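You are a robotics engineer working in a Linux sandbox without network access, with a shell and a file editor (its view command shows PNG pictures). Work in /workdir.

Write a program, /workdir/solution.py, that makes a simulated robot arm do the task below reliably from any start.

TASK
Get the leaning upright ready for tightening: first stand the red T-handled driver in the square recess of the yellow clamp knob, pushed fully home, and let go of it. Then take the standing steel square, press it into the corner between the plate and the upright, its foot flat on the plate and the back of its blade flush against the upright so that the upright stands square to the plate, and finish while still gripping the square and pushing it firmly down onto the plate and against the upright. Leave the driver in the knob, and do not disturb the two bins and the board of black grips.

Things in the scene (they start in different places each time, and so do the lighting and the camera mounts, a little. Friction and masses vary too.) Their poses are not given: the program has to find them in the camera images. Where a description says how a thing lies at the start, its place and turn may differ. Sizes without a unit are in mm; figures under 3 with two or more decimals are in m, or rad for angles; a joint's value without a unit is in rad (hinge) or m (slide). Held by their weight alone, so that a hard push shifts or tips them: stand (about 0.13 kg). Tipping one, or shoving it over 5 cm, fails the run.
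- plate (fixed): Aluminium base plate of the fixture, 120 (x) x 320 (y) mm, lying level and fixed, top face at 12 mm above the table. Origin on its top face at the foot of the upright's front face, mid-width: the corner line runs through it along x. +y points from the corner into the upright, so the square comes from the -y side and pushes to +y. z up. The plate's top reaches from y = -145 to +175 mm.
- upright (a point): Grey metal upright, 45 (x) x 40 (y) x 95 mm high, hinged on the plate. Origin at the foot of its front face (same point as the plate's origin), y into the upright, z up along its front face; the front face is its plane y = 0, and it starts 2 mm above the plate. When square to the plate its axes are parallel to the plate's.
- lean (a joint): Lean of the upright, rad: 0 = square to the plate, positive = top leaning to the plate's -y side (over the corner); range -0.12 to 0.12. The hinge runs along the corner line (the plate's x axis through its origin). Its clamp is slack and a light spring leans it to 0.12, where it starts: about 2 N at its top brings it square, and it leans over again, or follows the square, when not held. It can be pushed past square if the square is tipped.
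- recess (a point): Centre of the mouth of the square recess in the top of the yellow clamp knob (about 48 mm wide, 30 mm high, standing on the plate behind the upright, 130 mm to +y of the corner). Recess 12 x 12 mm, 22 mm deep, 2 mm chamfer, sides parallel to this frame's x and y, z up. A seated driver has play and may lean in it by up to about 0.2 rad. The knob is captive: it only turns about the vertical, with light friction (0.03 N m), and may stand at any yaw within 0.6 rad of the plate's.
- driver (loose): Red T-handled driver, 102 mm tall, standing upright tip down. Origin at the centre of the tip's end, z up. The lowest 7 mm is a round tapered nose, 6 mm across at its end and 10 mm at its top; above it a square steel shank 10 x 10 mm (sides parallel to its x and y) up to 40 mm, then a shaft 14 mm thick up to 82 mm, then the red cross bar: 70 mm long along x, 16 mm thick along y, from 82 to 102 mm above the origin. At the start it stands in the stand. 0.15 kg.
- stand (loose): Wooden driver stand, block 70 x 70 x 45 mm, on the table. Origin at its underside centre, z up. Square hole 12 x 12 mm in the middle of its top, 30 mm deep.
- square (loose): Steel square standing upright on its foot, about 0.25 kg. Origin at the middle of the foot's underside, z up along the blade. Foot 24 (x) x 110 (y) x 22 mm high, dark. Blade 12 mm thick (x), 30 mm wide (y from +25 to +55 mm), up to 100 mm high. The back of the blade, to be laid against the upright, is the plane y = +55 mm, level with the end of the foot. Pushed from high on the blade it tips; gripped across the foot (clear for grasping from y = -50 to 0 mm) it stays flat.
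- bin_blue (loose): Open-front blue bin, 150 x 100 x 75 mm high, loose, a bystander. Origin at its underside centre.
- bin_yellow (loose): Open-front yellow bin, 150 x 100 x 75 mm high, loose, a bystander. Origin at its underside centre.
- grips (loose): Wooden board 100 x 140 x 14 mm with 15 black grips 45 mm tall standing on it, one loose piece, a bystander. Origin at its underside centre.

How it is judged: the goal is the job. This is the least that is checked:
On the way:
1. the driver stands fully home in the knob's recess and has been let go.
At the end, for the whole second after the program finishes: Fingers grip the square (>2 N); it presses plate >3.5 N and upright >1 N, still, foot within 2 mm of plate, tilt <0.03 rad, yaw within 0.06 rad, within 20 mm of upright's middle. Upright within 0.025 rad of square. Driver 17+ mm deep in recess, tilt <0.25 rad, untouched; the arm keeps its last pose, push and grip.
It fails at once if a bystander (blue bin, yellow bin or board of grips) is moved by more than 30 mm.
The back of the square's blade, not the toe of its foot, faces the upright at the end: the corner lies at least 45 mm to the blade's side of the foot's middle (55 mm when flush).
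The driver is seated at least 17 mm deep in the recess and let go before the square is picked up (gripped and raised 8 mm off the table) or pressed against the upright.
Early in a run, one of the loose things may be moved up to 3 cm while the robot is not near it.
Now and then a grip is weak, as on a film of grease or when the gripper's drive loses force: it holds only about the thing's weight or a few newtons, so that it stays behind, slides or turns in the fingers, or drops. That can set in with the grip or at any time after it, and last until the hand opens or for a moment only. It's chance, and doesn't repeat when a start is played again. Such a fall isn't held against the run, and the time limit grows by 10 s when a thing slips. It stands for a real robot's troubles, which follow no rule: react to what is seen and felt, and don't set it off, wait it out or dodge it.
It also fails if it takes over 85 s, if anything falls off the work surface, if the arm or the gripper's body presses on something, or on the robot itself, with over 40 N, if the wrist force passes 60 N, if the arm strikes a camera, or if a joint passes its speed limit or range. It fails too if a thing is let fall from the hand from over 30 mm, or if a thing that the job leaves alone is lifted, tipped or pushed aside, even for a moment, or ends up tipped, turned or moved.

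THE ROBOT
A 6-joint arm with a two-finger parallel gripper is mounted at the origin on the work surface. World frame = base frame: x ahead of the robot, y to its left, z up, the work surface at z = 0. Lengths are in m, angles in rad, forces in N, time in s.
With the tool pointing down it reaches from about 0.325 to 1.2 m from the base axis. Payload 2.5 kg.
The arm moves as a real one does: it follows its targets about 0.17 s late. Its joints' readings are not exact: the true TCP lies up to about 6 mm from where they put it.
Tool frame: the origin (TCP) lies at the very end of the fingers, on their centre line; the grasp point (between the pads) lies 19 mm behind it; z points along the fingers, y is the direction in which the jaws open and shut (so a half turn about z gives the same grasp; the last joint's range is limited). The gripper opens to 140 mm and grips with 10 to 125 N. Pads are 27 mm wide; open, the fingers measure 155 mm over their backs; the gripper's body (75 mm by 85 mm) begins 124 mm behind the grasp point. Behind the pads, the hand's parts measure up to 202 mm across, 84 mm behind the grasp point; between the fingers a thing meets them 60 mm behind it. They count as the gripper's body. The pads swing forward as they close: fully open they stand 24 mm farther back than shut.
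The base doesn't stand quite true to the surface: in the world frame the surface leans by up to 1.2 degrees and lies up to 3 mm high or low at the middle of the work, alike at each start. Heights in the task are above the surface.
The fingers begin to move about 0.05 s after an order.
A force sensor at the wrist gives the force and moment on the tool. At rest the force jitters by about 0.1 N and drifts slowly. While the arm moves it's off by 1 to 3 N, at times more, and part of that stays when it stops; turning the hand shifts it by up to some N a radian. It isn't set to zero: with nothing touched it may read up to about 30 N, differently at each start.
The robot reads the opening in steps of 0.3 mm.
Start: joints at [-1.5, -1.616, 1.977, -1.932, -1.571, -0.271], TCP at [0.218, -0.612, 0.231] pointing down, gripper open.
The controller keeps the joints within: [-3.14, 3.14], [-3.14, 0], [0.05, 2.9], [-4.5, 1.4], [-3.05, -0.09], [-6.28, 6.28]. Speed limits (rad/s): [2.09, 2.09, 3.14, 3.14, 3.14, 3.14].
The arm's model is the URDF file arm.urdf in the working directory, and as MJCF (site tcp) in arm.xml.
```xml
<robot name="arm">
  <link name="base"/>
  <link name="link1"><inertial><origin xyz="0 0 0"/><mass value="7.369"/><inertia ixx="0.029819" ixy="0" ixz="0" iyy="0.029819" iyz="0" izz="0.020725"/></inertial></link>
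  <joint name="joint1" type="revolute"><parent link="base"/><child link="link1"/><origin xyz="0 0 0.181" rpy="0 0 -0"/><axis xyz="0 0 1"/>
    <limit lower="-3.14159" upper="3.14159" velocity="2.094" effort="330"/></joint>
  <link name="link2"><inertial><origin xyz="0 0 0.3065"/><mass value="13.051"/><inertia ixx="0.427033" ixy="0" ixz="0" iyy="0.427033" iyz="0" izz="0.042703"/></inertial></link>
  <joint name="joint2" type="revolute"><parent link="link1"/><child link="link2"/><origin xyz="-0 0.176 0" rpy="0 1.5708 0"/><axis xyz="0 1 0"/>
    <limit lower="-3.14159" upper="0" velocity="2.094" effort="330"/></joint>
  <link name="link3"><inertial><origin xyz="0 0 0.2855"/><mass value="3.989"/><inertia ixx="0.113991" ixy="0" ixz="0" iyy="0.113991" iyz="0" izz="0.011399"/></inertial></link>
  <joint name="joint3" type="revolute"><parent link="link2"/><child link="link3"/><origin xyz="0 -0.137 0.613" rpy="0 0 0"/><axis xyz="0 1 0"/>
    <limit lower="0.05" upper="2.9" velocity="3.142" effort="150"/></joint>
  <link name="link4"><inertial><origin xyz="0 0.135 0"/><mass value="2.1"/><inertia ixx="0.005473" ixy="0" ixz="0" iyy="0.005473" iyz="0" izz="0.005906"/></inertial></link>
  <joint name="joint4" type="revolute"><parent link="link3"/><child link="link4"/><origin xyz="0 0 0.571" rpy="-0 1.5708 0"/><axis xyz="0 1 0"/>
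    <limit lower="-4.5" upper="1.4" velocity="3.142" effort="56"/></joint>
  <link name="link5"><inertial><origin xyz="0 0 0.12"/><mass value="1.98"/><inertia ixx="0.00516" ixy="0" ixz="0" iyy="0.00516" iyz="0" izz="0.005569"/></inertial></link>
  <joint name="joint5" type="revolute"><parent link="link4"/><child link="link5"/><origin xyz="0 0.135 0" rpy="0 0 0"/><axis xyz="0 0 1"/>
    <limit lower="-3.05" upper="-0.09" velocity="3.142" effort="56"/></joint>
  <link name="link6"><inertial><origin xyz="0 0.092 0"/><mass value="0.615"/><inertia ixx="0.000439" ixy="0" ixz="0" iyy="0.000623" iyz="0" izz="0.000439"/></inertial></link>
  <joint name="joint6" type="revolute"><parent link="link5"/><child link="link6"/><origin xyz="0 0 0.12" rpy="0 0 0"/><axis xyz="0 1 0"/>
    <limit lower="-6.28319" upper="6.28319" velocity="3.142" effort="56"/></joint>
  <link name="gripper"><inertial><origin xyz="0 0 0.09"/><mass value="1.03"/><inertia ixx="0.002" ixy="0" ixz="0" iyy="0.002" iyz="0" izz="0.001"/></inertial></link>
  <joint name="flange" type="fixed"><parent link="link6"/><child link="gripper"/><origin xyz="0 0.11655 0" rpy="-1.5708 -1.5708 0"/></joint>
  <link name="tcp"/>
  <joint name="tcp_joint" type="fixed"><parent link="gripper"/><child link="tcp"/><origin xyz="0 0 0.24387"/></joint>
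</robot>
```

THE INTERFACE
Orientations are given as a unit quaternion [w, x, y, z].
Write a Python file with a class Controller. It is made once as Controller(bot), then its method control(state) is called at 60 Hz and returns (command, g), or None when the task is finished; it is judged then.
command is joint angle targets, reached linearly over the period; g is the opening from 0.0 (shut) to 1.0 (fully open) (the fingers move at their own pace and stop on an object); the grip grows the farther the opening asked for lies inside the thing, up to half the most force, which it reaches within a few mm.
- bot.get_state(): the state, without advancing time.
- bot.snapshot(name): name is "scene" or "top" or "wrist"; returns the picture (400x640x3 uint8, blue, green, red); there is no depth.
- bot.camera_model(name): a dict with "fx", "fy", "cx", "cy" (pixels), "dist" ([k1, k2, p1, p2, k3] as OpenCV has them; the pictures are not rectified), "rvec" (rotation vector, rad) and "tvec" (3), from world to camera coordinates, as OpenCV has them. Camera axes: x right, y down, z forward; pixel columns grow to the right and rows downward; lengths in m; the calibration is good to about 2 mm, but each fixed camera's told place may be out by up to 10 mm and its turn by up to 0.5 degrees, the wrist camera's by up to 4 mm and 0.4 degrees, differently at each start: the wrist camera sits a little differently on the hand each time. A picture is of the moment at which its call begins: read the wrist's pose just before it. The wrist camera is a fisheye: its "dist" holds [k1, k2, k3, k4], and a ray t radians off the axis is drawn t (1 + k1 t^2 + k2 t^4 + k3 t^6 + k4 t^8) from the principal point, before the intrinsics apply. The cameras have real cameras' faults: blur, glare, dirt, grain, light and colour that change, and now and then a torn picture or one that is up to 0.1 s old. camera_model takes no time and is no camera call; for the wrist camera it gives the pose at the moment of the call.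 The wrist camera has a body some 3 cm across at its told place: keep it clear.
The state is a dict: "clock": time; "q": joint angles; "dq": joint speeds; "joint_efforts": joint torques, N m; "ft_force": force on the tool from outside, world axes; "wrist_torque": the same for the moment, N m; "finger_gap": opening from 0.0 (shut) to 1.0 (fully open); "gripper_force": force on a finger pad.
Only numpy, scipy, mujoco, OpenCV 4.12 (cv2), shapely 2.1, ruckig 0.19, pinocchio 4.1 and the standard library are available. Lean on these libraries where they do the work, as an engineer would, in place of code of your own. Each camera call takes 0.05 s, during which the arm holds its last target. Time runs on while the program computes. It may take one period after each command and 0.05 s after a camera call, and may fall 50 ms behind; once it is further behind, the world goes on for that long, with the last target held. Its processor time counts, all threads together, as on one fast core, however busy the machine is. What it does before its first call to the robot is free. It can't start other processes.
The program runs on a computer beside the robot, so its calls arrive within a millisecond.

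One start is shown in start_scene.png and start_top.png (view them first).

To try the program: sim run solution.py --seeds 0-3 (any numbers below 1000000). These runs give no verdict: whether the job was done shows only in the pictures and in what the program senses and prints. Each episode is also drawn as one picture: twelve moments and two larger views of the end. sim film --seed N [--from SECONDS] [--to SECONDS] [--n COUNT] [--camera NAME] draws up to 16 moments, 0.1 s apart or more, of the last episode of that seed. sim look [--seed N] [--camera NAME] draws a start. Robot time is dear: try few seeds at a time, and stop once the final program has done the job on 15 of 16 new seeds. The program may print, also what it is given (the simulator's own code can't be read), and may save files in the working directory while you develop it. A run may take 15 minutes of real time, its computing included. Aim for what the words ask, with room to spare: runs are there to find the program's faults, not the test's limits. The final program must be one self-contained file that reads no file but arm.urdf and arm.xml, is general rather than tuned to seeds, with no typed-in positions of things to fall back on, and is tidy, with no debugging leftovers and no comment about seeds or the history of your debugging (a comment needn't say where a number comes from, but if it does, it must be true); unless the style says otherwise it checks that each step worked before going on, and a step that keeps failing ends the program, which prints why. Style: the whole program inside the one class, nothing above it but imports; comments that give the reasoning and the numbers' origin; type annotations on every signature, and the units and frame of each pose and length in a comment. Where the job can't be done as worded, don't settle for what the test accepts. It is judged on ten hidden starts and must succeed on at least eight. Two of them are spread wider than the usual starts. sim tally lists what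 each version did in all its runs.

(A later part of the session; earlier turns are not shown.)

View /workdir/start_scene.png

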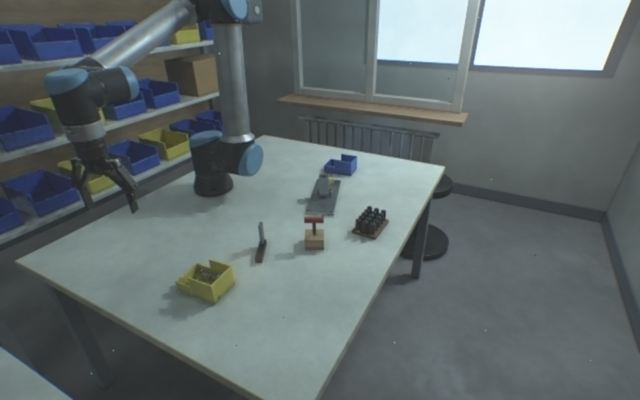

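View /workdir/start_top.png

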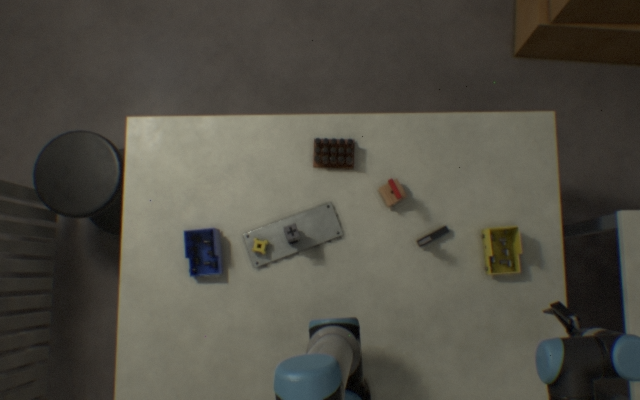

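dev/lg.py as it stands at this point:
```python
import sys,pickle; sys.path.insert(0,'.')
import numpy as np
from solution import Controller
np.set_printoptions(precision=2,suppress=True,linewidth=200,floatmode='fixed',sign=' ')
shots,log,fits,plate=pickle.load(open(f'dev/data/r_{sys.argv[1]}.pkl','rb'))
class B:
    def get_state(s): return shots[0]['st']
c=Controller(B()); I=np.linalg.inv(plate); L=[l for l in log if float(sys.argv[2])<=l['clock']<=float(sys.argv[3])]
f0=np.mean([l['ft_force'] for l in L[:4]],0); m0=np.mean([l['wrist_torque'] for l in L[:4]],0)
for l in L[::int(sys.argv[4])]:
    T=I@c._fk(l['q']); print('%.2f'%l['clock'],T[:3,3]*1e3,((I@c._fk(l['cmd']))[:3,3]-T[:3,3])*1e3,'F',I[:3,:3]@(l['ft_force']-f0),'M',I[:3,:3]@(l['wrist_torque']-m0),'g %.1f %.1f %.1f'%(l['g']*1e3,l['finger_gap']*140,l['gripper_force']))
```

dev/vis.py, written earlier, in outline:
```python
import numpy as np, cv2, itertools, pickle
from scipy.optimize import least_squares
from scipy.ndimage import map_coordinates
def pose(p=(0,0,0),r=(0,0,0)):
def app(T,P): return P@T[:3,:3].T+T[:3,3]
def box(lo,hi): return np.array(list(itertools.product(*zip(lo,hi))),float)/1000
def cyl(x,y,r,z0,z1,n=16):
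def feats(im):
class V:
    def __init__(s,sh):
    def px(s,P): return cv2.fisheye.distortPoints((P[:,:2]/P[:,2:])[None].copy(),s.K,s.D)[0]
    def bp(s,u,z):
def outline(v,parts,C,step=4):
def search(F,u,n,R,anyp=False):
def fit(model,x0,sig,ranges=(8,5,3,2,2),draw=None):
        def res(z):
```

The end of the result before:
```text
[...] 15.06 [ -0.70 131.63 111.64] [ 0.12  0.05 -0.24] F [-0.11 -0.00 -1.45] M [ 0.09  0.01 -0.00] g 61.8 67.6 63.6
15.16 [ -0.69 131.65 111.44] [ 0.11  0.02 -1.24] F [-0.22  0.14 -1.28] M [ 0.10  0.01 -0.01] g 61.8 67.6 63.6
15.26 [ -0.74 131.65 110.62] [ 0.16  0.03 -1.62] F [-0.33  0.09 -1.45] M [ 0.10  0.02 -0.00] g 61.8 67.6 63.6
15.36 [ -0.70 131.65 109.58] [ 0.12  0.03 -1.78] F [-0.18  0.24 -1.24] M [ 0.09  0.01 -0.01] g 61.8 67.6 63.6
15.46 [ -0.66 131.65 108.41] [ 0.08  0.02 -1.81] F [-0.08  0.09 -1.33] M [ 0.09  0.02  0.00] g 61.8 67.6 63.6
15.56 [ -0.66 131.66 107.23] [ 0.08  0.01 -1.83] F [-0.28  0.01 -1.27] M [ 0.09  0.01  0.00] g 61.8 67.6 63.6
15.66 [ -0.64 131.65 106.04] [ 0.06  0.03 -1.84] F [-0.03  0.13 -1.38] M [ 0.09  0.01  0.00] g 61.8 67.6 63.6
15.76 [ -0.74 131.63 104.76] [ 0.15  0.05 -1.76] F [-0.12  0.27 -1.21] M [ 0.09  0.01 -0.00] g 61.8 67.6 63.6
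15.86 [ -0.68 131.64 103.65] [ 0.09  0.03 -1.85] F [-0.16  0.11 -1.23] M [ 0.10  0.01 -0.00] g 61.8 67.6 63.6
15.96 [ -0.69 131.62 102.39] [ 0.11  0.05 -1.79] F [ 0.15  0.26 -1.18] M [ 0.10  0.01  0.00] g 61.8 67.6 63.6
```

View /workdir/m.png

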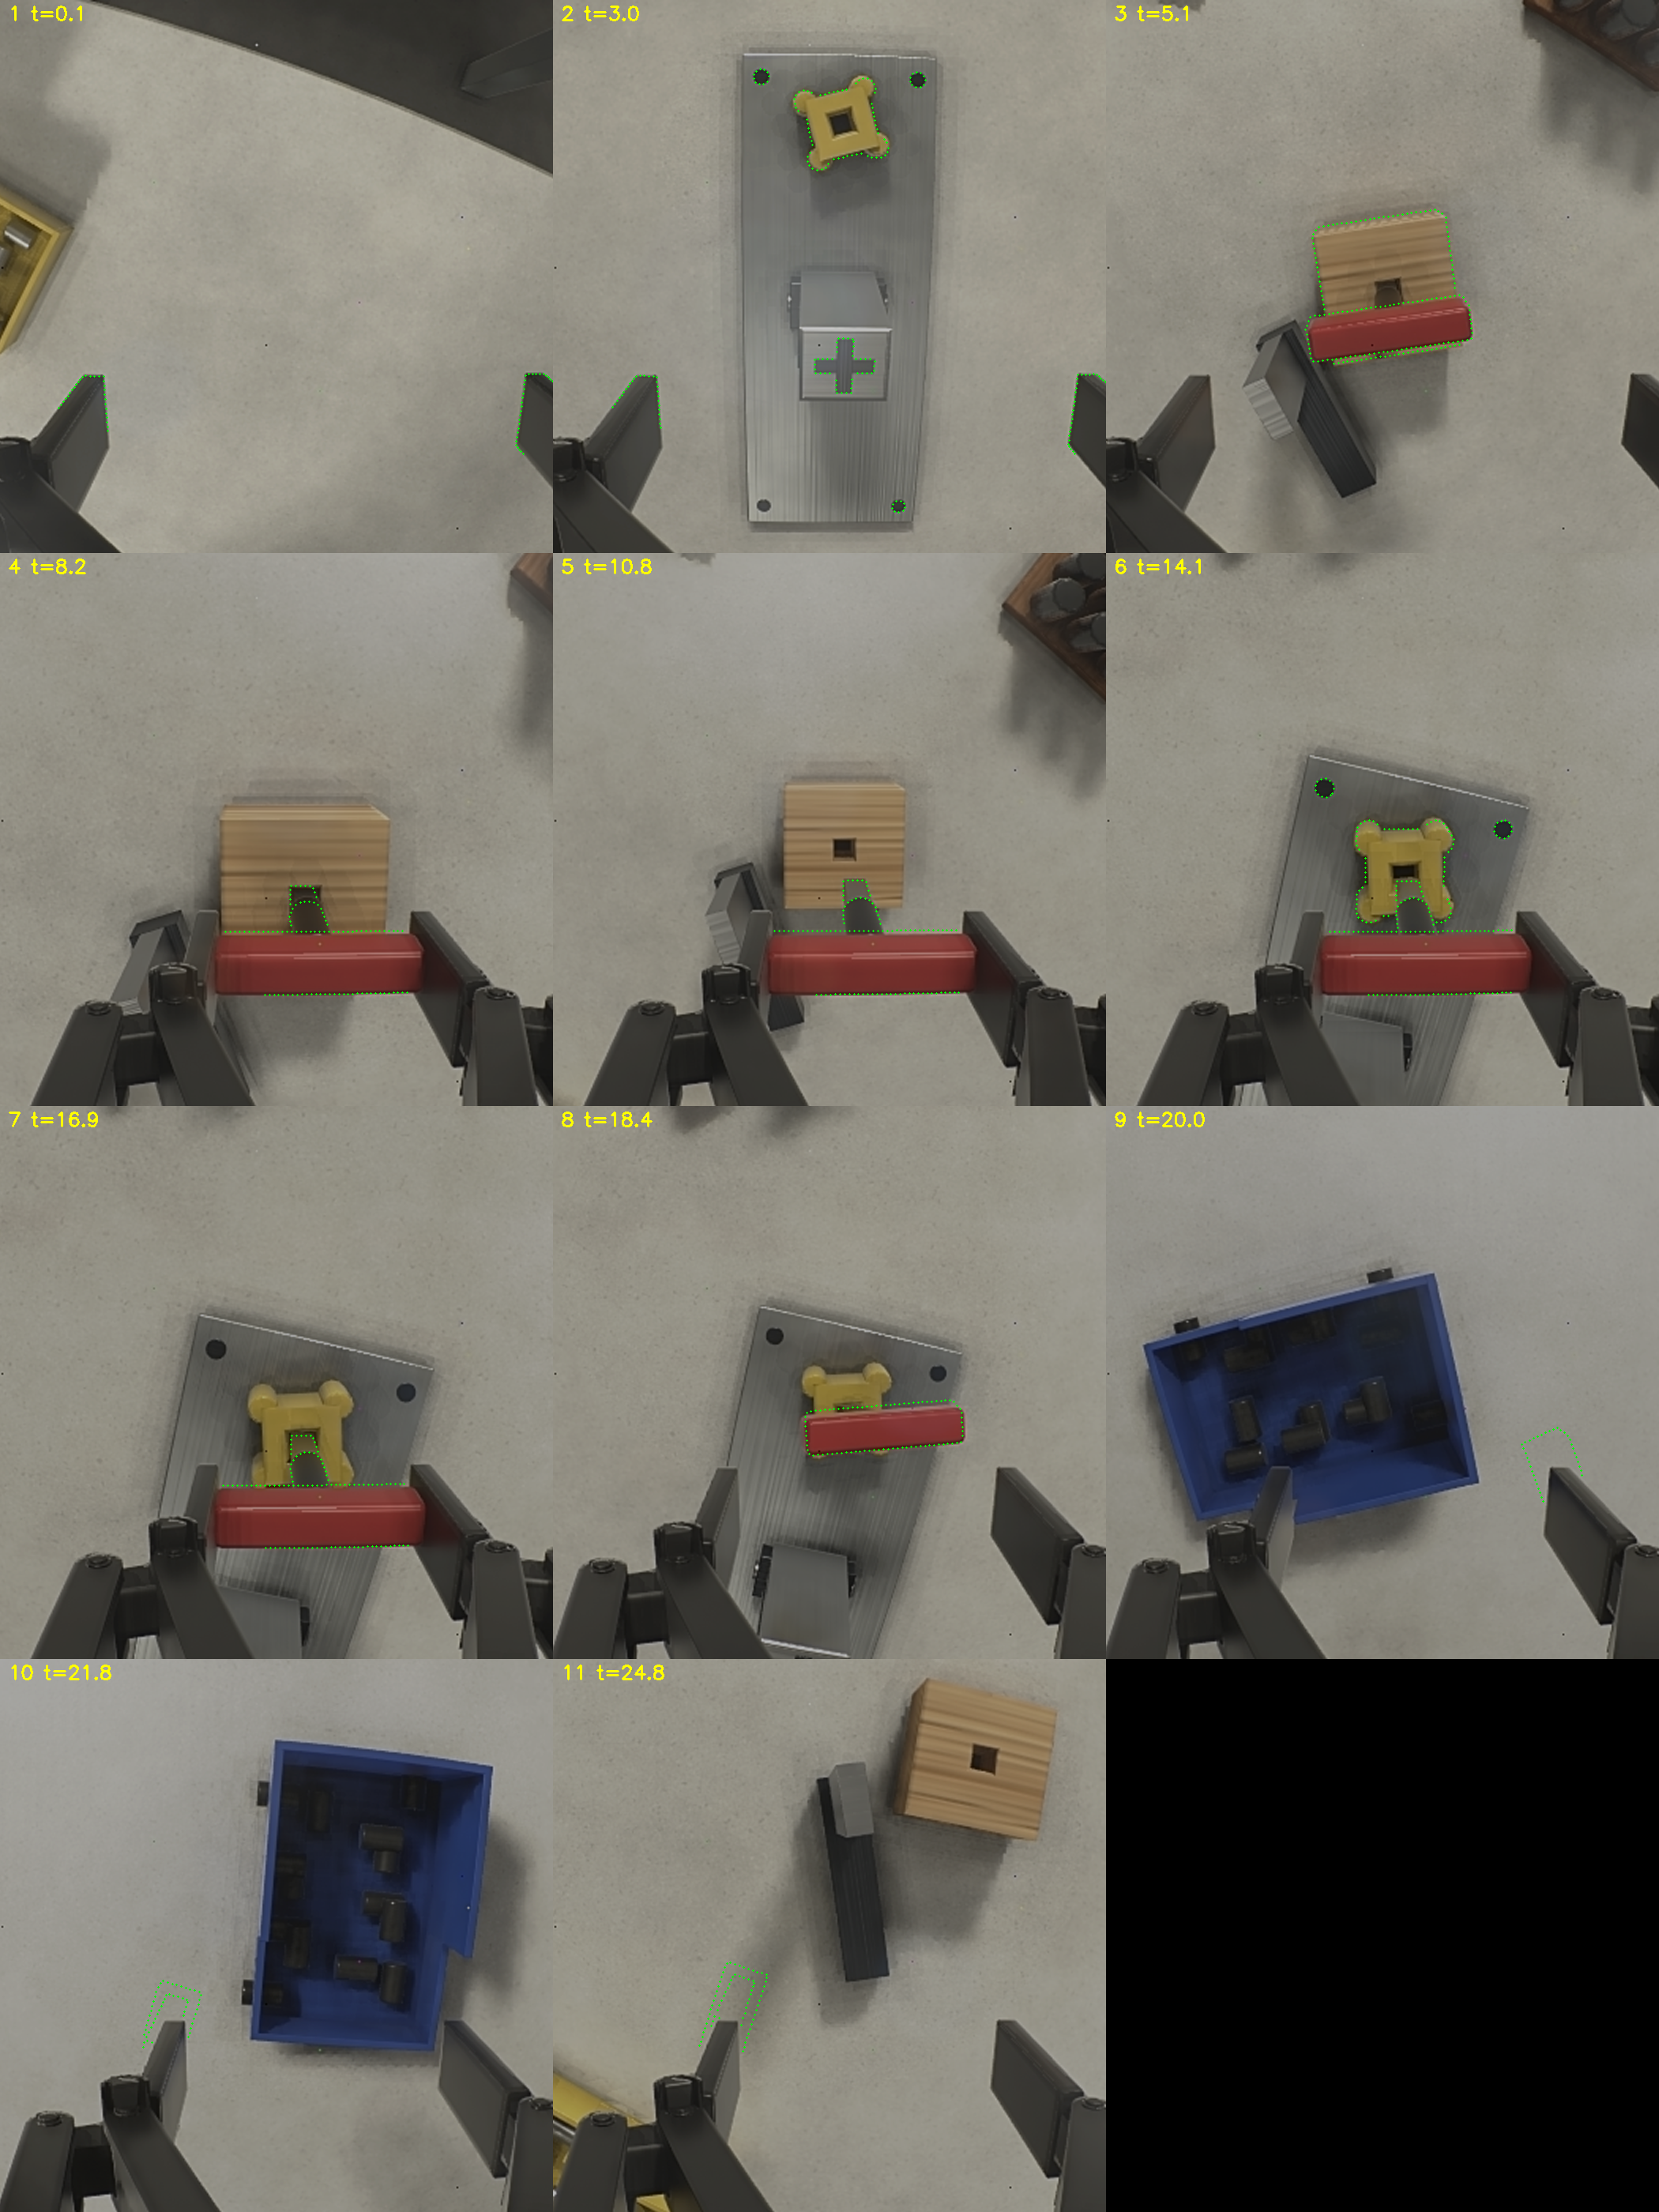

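```bash
cd /workdir; python3 dev/lg.py 328 15.9 17.6 3; cd dev; cat > a4.py <<'E'
from vis import *
def cham(lo,hi,c):
    lo=np.array(lo,float);hi=np.array(hi,float); return np.vstack([box(lo+c*(1-e),hi-c*(1-e)) for e in np.eye(3)])
out=[]
for f,mount,bu,byaw,ids in (('328',[0.0001,-0.0043,-0.0011,-0.0012,-0.0021,0.0011],(338,209),0.13,(8,9,10,11,12)),('1294',[0.0039,-0.0019,-0.0005,0.0029,-0.0007,0.0041],(363,232),-0.47,(8,9,10))):
    shots,_=pickle.load(open(f'data/p1_{f}.pkl','rb')); vs={i:V(s) for i,s in enumerate(shots) if s['name']=='wrist'}
    M=inv(vs[7].tool)@vs[7].cam@pose(mount[:3],mount[3:6])
    for v in vs.values(): v.cam=v.tool@M
    b=vs[9].bp(bu,0.106); D0=pose(b,(0,0,byaw))
    for i in ids:
        x,sd,rms,im=fit(lambda x:[(vs[i],[(cham((-x[4],-x[5],-10),(x[4],x[5],10),2),'red',3)],inv(vs[i].cam)@D0@pose(x[:3],(0,0,x[3])))],[0,0,0,0,35,8],[.01,.01,1e-6,.1,2,2],(14,10,8,5,3,2)); print(i,x,rms)
    x,sd,rms,im=fit(lambda x:[(vs[i],[(cham((-x[4],-x[5],-x[7]),(x[4],x[5],x[7]),x[6]),'red',3)],inv(vs[i].cam)@D0@pose(x[:3],(0,0,x[3]))) for i in ids],[0,0,0,0,35,8,2,10],[.01,.01,.01,.1,2,2,1,.1],(14,10,8,5,3,2)); print(x,sd,rms); out+=im
crop(out,420,4,'../m.png')
shots=pickle.load(open('data/r_328.pkl','rb'))[0]
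def cr(im,x,y,w=170,k=5): return cv2.resize(im[y-w//3:y+w//3,x-w//2:x+w//2],None,fx=k,fy=k,interpolation=cv2.INTER_CUBIC)
g=lambda i:cv2.cvtColor(np.clip(feats(shots[i]['im'])['red']*250+30,0,255).astype(np.uint8),cv2.COLOR_GRAY2BGR)
cv2.imwrite('../m3.png',np.vstack([np.hstack([cr(shots[i]['im'],365,y),cr(g(i),365,y)]) for i,y in ((6,230),(8,150))]))
E
python3 a4.py
```

View /workdir/m3.png

View /workdir/m2.png

```text
15.91 [ -0.72 131.63 103.00] [ 0.13  0.04 -1.80] F [-0.12  0.06 -0.10] M [-0.00  0.00  0.00] g 61.8 67.6 63.6
15.96 [ -0.69 131.62 102.39] [ 0.11  0.05 -1.79] F [ 0.10 -0.04  0.03] M [ 0.00 -0.00  0.00] g 61.8 67.6 63.6
16.01 [ -0.71 131.59 101.78] [ 0.12  0.08 -1.79] F [-0.06 -0.40 -0.05] M [ 0.01 -0.00 -0.00] g 61.8 67.6 63.6
16.06 [ -0.72 131.66 101.20] [ 0.13  0.02 -1.80] F [-0.16 -0.14  0.03] M [ 0.00 -0.00 -0.01] g 61.8 67.6 63.6
16.11 [ -0.66 131.65 100.62] [ 0.07  0.02 -1.82] F [-0.40 -0.38 -0.11] M [ 0.01 -0.00 -0.01] g 61.8 67.6 63.6
16.16 [ -0.68 131.65 100.02] [ 0.09  0.03 -1.82] F [-0.29 -0.28 -0.26] M [ 0.01  0.01  0.01] g 61.8 67.6 63.6
16.21 [ -0.67 131.64  99.40] [ 0.09  0.04 -1.80] F [ 0.12 -0.30 -0.23] M [-0.00  0.00  0.00] g 61.8 67.6 63.6
16.26 [ -0.69 131.62  98.80] [ 0.11  0.06 -1.80] F [ 0.03 -0.46 -0.28] M [-0.07 -0.02 -0.01] g 61.8 67.6 63.6
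16.31 [ -0.70 131.62  98.20] [ 0.12  0.06 -1.80] F [ 0.14 -0.56  0.26] M [-0.17 -0.04  0.00] g 61.8 67.6 63.6
16.36 [ -0.66 131.59  97.59] [ 0.08  0.09 -1.79] F [ 0.23 -0.90  0.23] M [-0.27 -0.07 -0.00] g 61.8 67.6 63.6
16.41 [ -0.67 131.61  97.03] [ 0.09  0.06 -1.84] F [ 0.36 -1.23  0.26] M [-0.38 -0.10  0.00] g 61.8 67.6 63.6
16.46 [ -0.65 131.56  96.43] [ 0.06  0.11 -1.83] F [ 0.17 -1.49  0.25] M [-0.51 -0.14  0.01] g 61.8 67.6 63.6
16.51 [ -0.66 131.54  95.82] [ 0.08  0.12 -1.82] F [ 0.53 -1.87  0.81] M [-0.63 -0.17  0.01] g 61.8 67.6 63.6
16.56 [ -0.56 131.53  95.29] [-0.00  0.09 -1.89] F [-0.86 -2.49  6.27] M [-0.90  0.42  0.00] g 61.8 67.6 64.0
16.61 [ -0.37 131.61  94.95] [-0.20 -0.01  0.27] F [-2.74 -2.89 10.98] M [-1.17  1.12  0.00] g 61.8 67.6 64.5
16.66 [ -0.55 131.51  94.45] [-0.02  0.09  0.77] F [ 1.00 -2.55 -0.53] M [-0.99 -0.41  0.01] g 61.8 67.6 63.9
16.71 [ -0.66 131.36  94.48] [ 0.09  0.24  0.74] F [ 0.72 -2.65 -0.78] M [-0.96 -0.34  0.00] g 61.8 67.6 63.9
16.76 [ -0.64 131.35  94.68] [ 0.07  0.25  0.53] F [ 0.51 -2.76 -0.67] M [-0.95 -0.28  0.01] g 61.8 67.6 63.9
16.81 [ -0.66 131.31  94.81] [ 0.08  0.29  0.41] F [ 0.72 -2.63 -0.70] M [-0.94 -0.27  0.01] g 61.8 67.6 63.9
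16.86 [ -0.63 131.33  94.94] [ 0.06  0.27  0.28] F [ 0.48 -2.68 -0.69] M [-0.93 -0.27  0.00] g 61.8 67.6 63.9
17.06 [ -0.67 131.35  95.02] [ 0.09  0.25  0.20] F [ 0.73 -2.60 -0.80] M [-0.92 -0.28  0.01] g 90.0 67.6 63.9
17.11 [ -0.66 131.35  95.04] [ 0.09  0.25  0.17] F [ 0.49 -2.71 -0.07] M [-0.73 -0.19  0.00] g 90.0 70.0 8.0
17.16 [ -0.61 131.57  95.15] [ 0.04  0.03  0.07] F [-0.26 -0.41  1.46] M [-0.01  0.01  0.00] g 90.0 81.6 0.0
17.21 [ -0.55 131.59  95.20] [-0.02  0.01  0.02] F [-0.16 -0.34  1.15] M [-0.01  0.00  0.00] g 90.0 89.5 0.0
17.26 [ -0.57 131.61  95.22] [-0.01 -0.00  0.08] F [-0.13 -0.33  1.23] M [-0.00 -0.00  0.00] g 90.0 90.0 0.0
17.31 [ -0.56 131.58  95.19] [-0.01  0.02  0.69] F [-0.07 -0.35  1.07] M [-0.00 -0.00  0.00] g 90.0 90.0 0.0
17.36 [ -0.58 131.62  95.32] [ 0.01 -0.02  2.13] F [-0.22 -0.28  1.09] M [ 0.00  0.00 -0.01] g 90.0 90.0 0.0
17.41 [ -0.64 131.56  95.65] [ 0.07  0.04  4.61] F [-0.25 -0.14  0.69] M [-0.02  0.00 -0.01] g 90.0 90.0 0.0
17.46 [ -0.67 131.54  96.54] [ 0.10  0.06  7.79] F [-0.06 -0.38  0.18] M [-0.00  0.01 -0.00] g 90.0 90.0 0.0
17.51 [ -0.73 131.53  98.28] [  0.16   0.07  11.35] F [ 0.06 -0.36  0.15] M [-0.01  0.01  0.00] g 90.0 90.0 0.0
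17.56 [ -0.79 131.54 101.06] [  0.22   0.06  14.86] F [ 0.13  0.00  0.60] M [-0.01  0.01 -0.00] g 90.0 90.0 0.0
8 [-0.0007 -0.0021 -0.      0.0179 34.0245  6.7252] 0.294350771928015
9 [-0.0007  0.0004 -0.      0.0108 33.8231  7.409 ] 0.36255859319599354
10 [-0.0011 -0.0009 -0.      0.0233 33.8768  6.7582] 0.2375222539133642
11 [-0.0011 -0.0008 -0.      0.0201 34.0231  6.7908] 0.3621319239134464
12 [ 0.     -0.0015 -0.      0.0245 33.1091  6.935 ] 0.2667817978321027
[-0.0008 -0.0011 -0.0036  0.0211 34.2759  7.0157  1.6975 10.0065] [0.0001 0.0001 0.0004 0.003  0.1373 0.0797 0.3021 0.0993] 0.5399708341796974
8 [ 0.0006 -0.0016 -0.     -0.008  33.6062  6.7973] 0.2395052788772661
9 [ 0.      0.0008 -0.     -0.0177 33.4157  7.4982] 0.43119524654602487
10 [-0.     -0.0008 -0.     -0.0041 33.8791  6.6836] 0.22462200700356066
[ 0.0008 -0.0006 -0.0035 -0.0059 33.4952  6.7154  0.7563 10.0077] [0.0002 0.0001 0.0005 0.0039 0.2209 0.1099 0.5141 0.0995] 0.648121783258798
```

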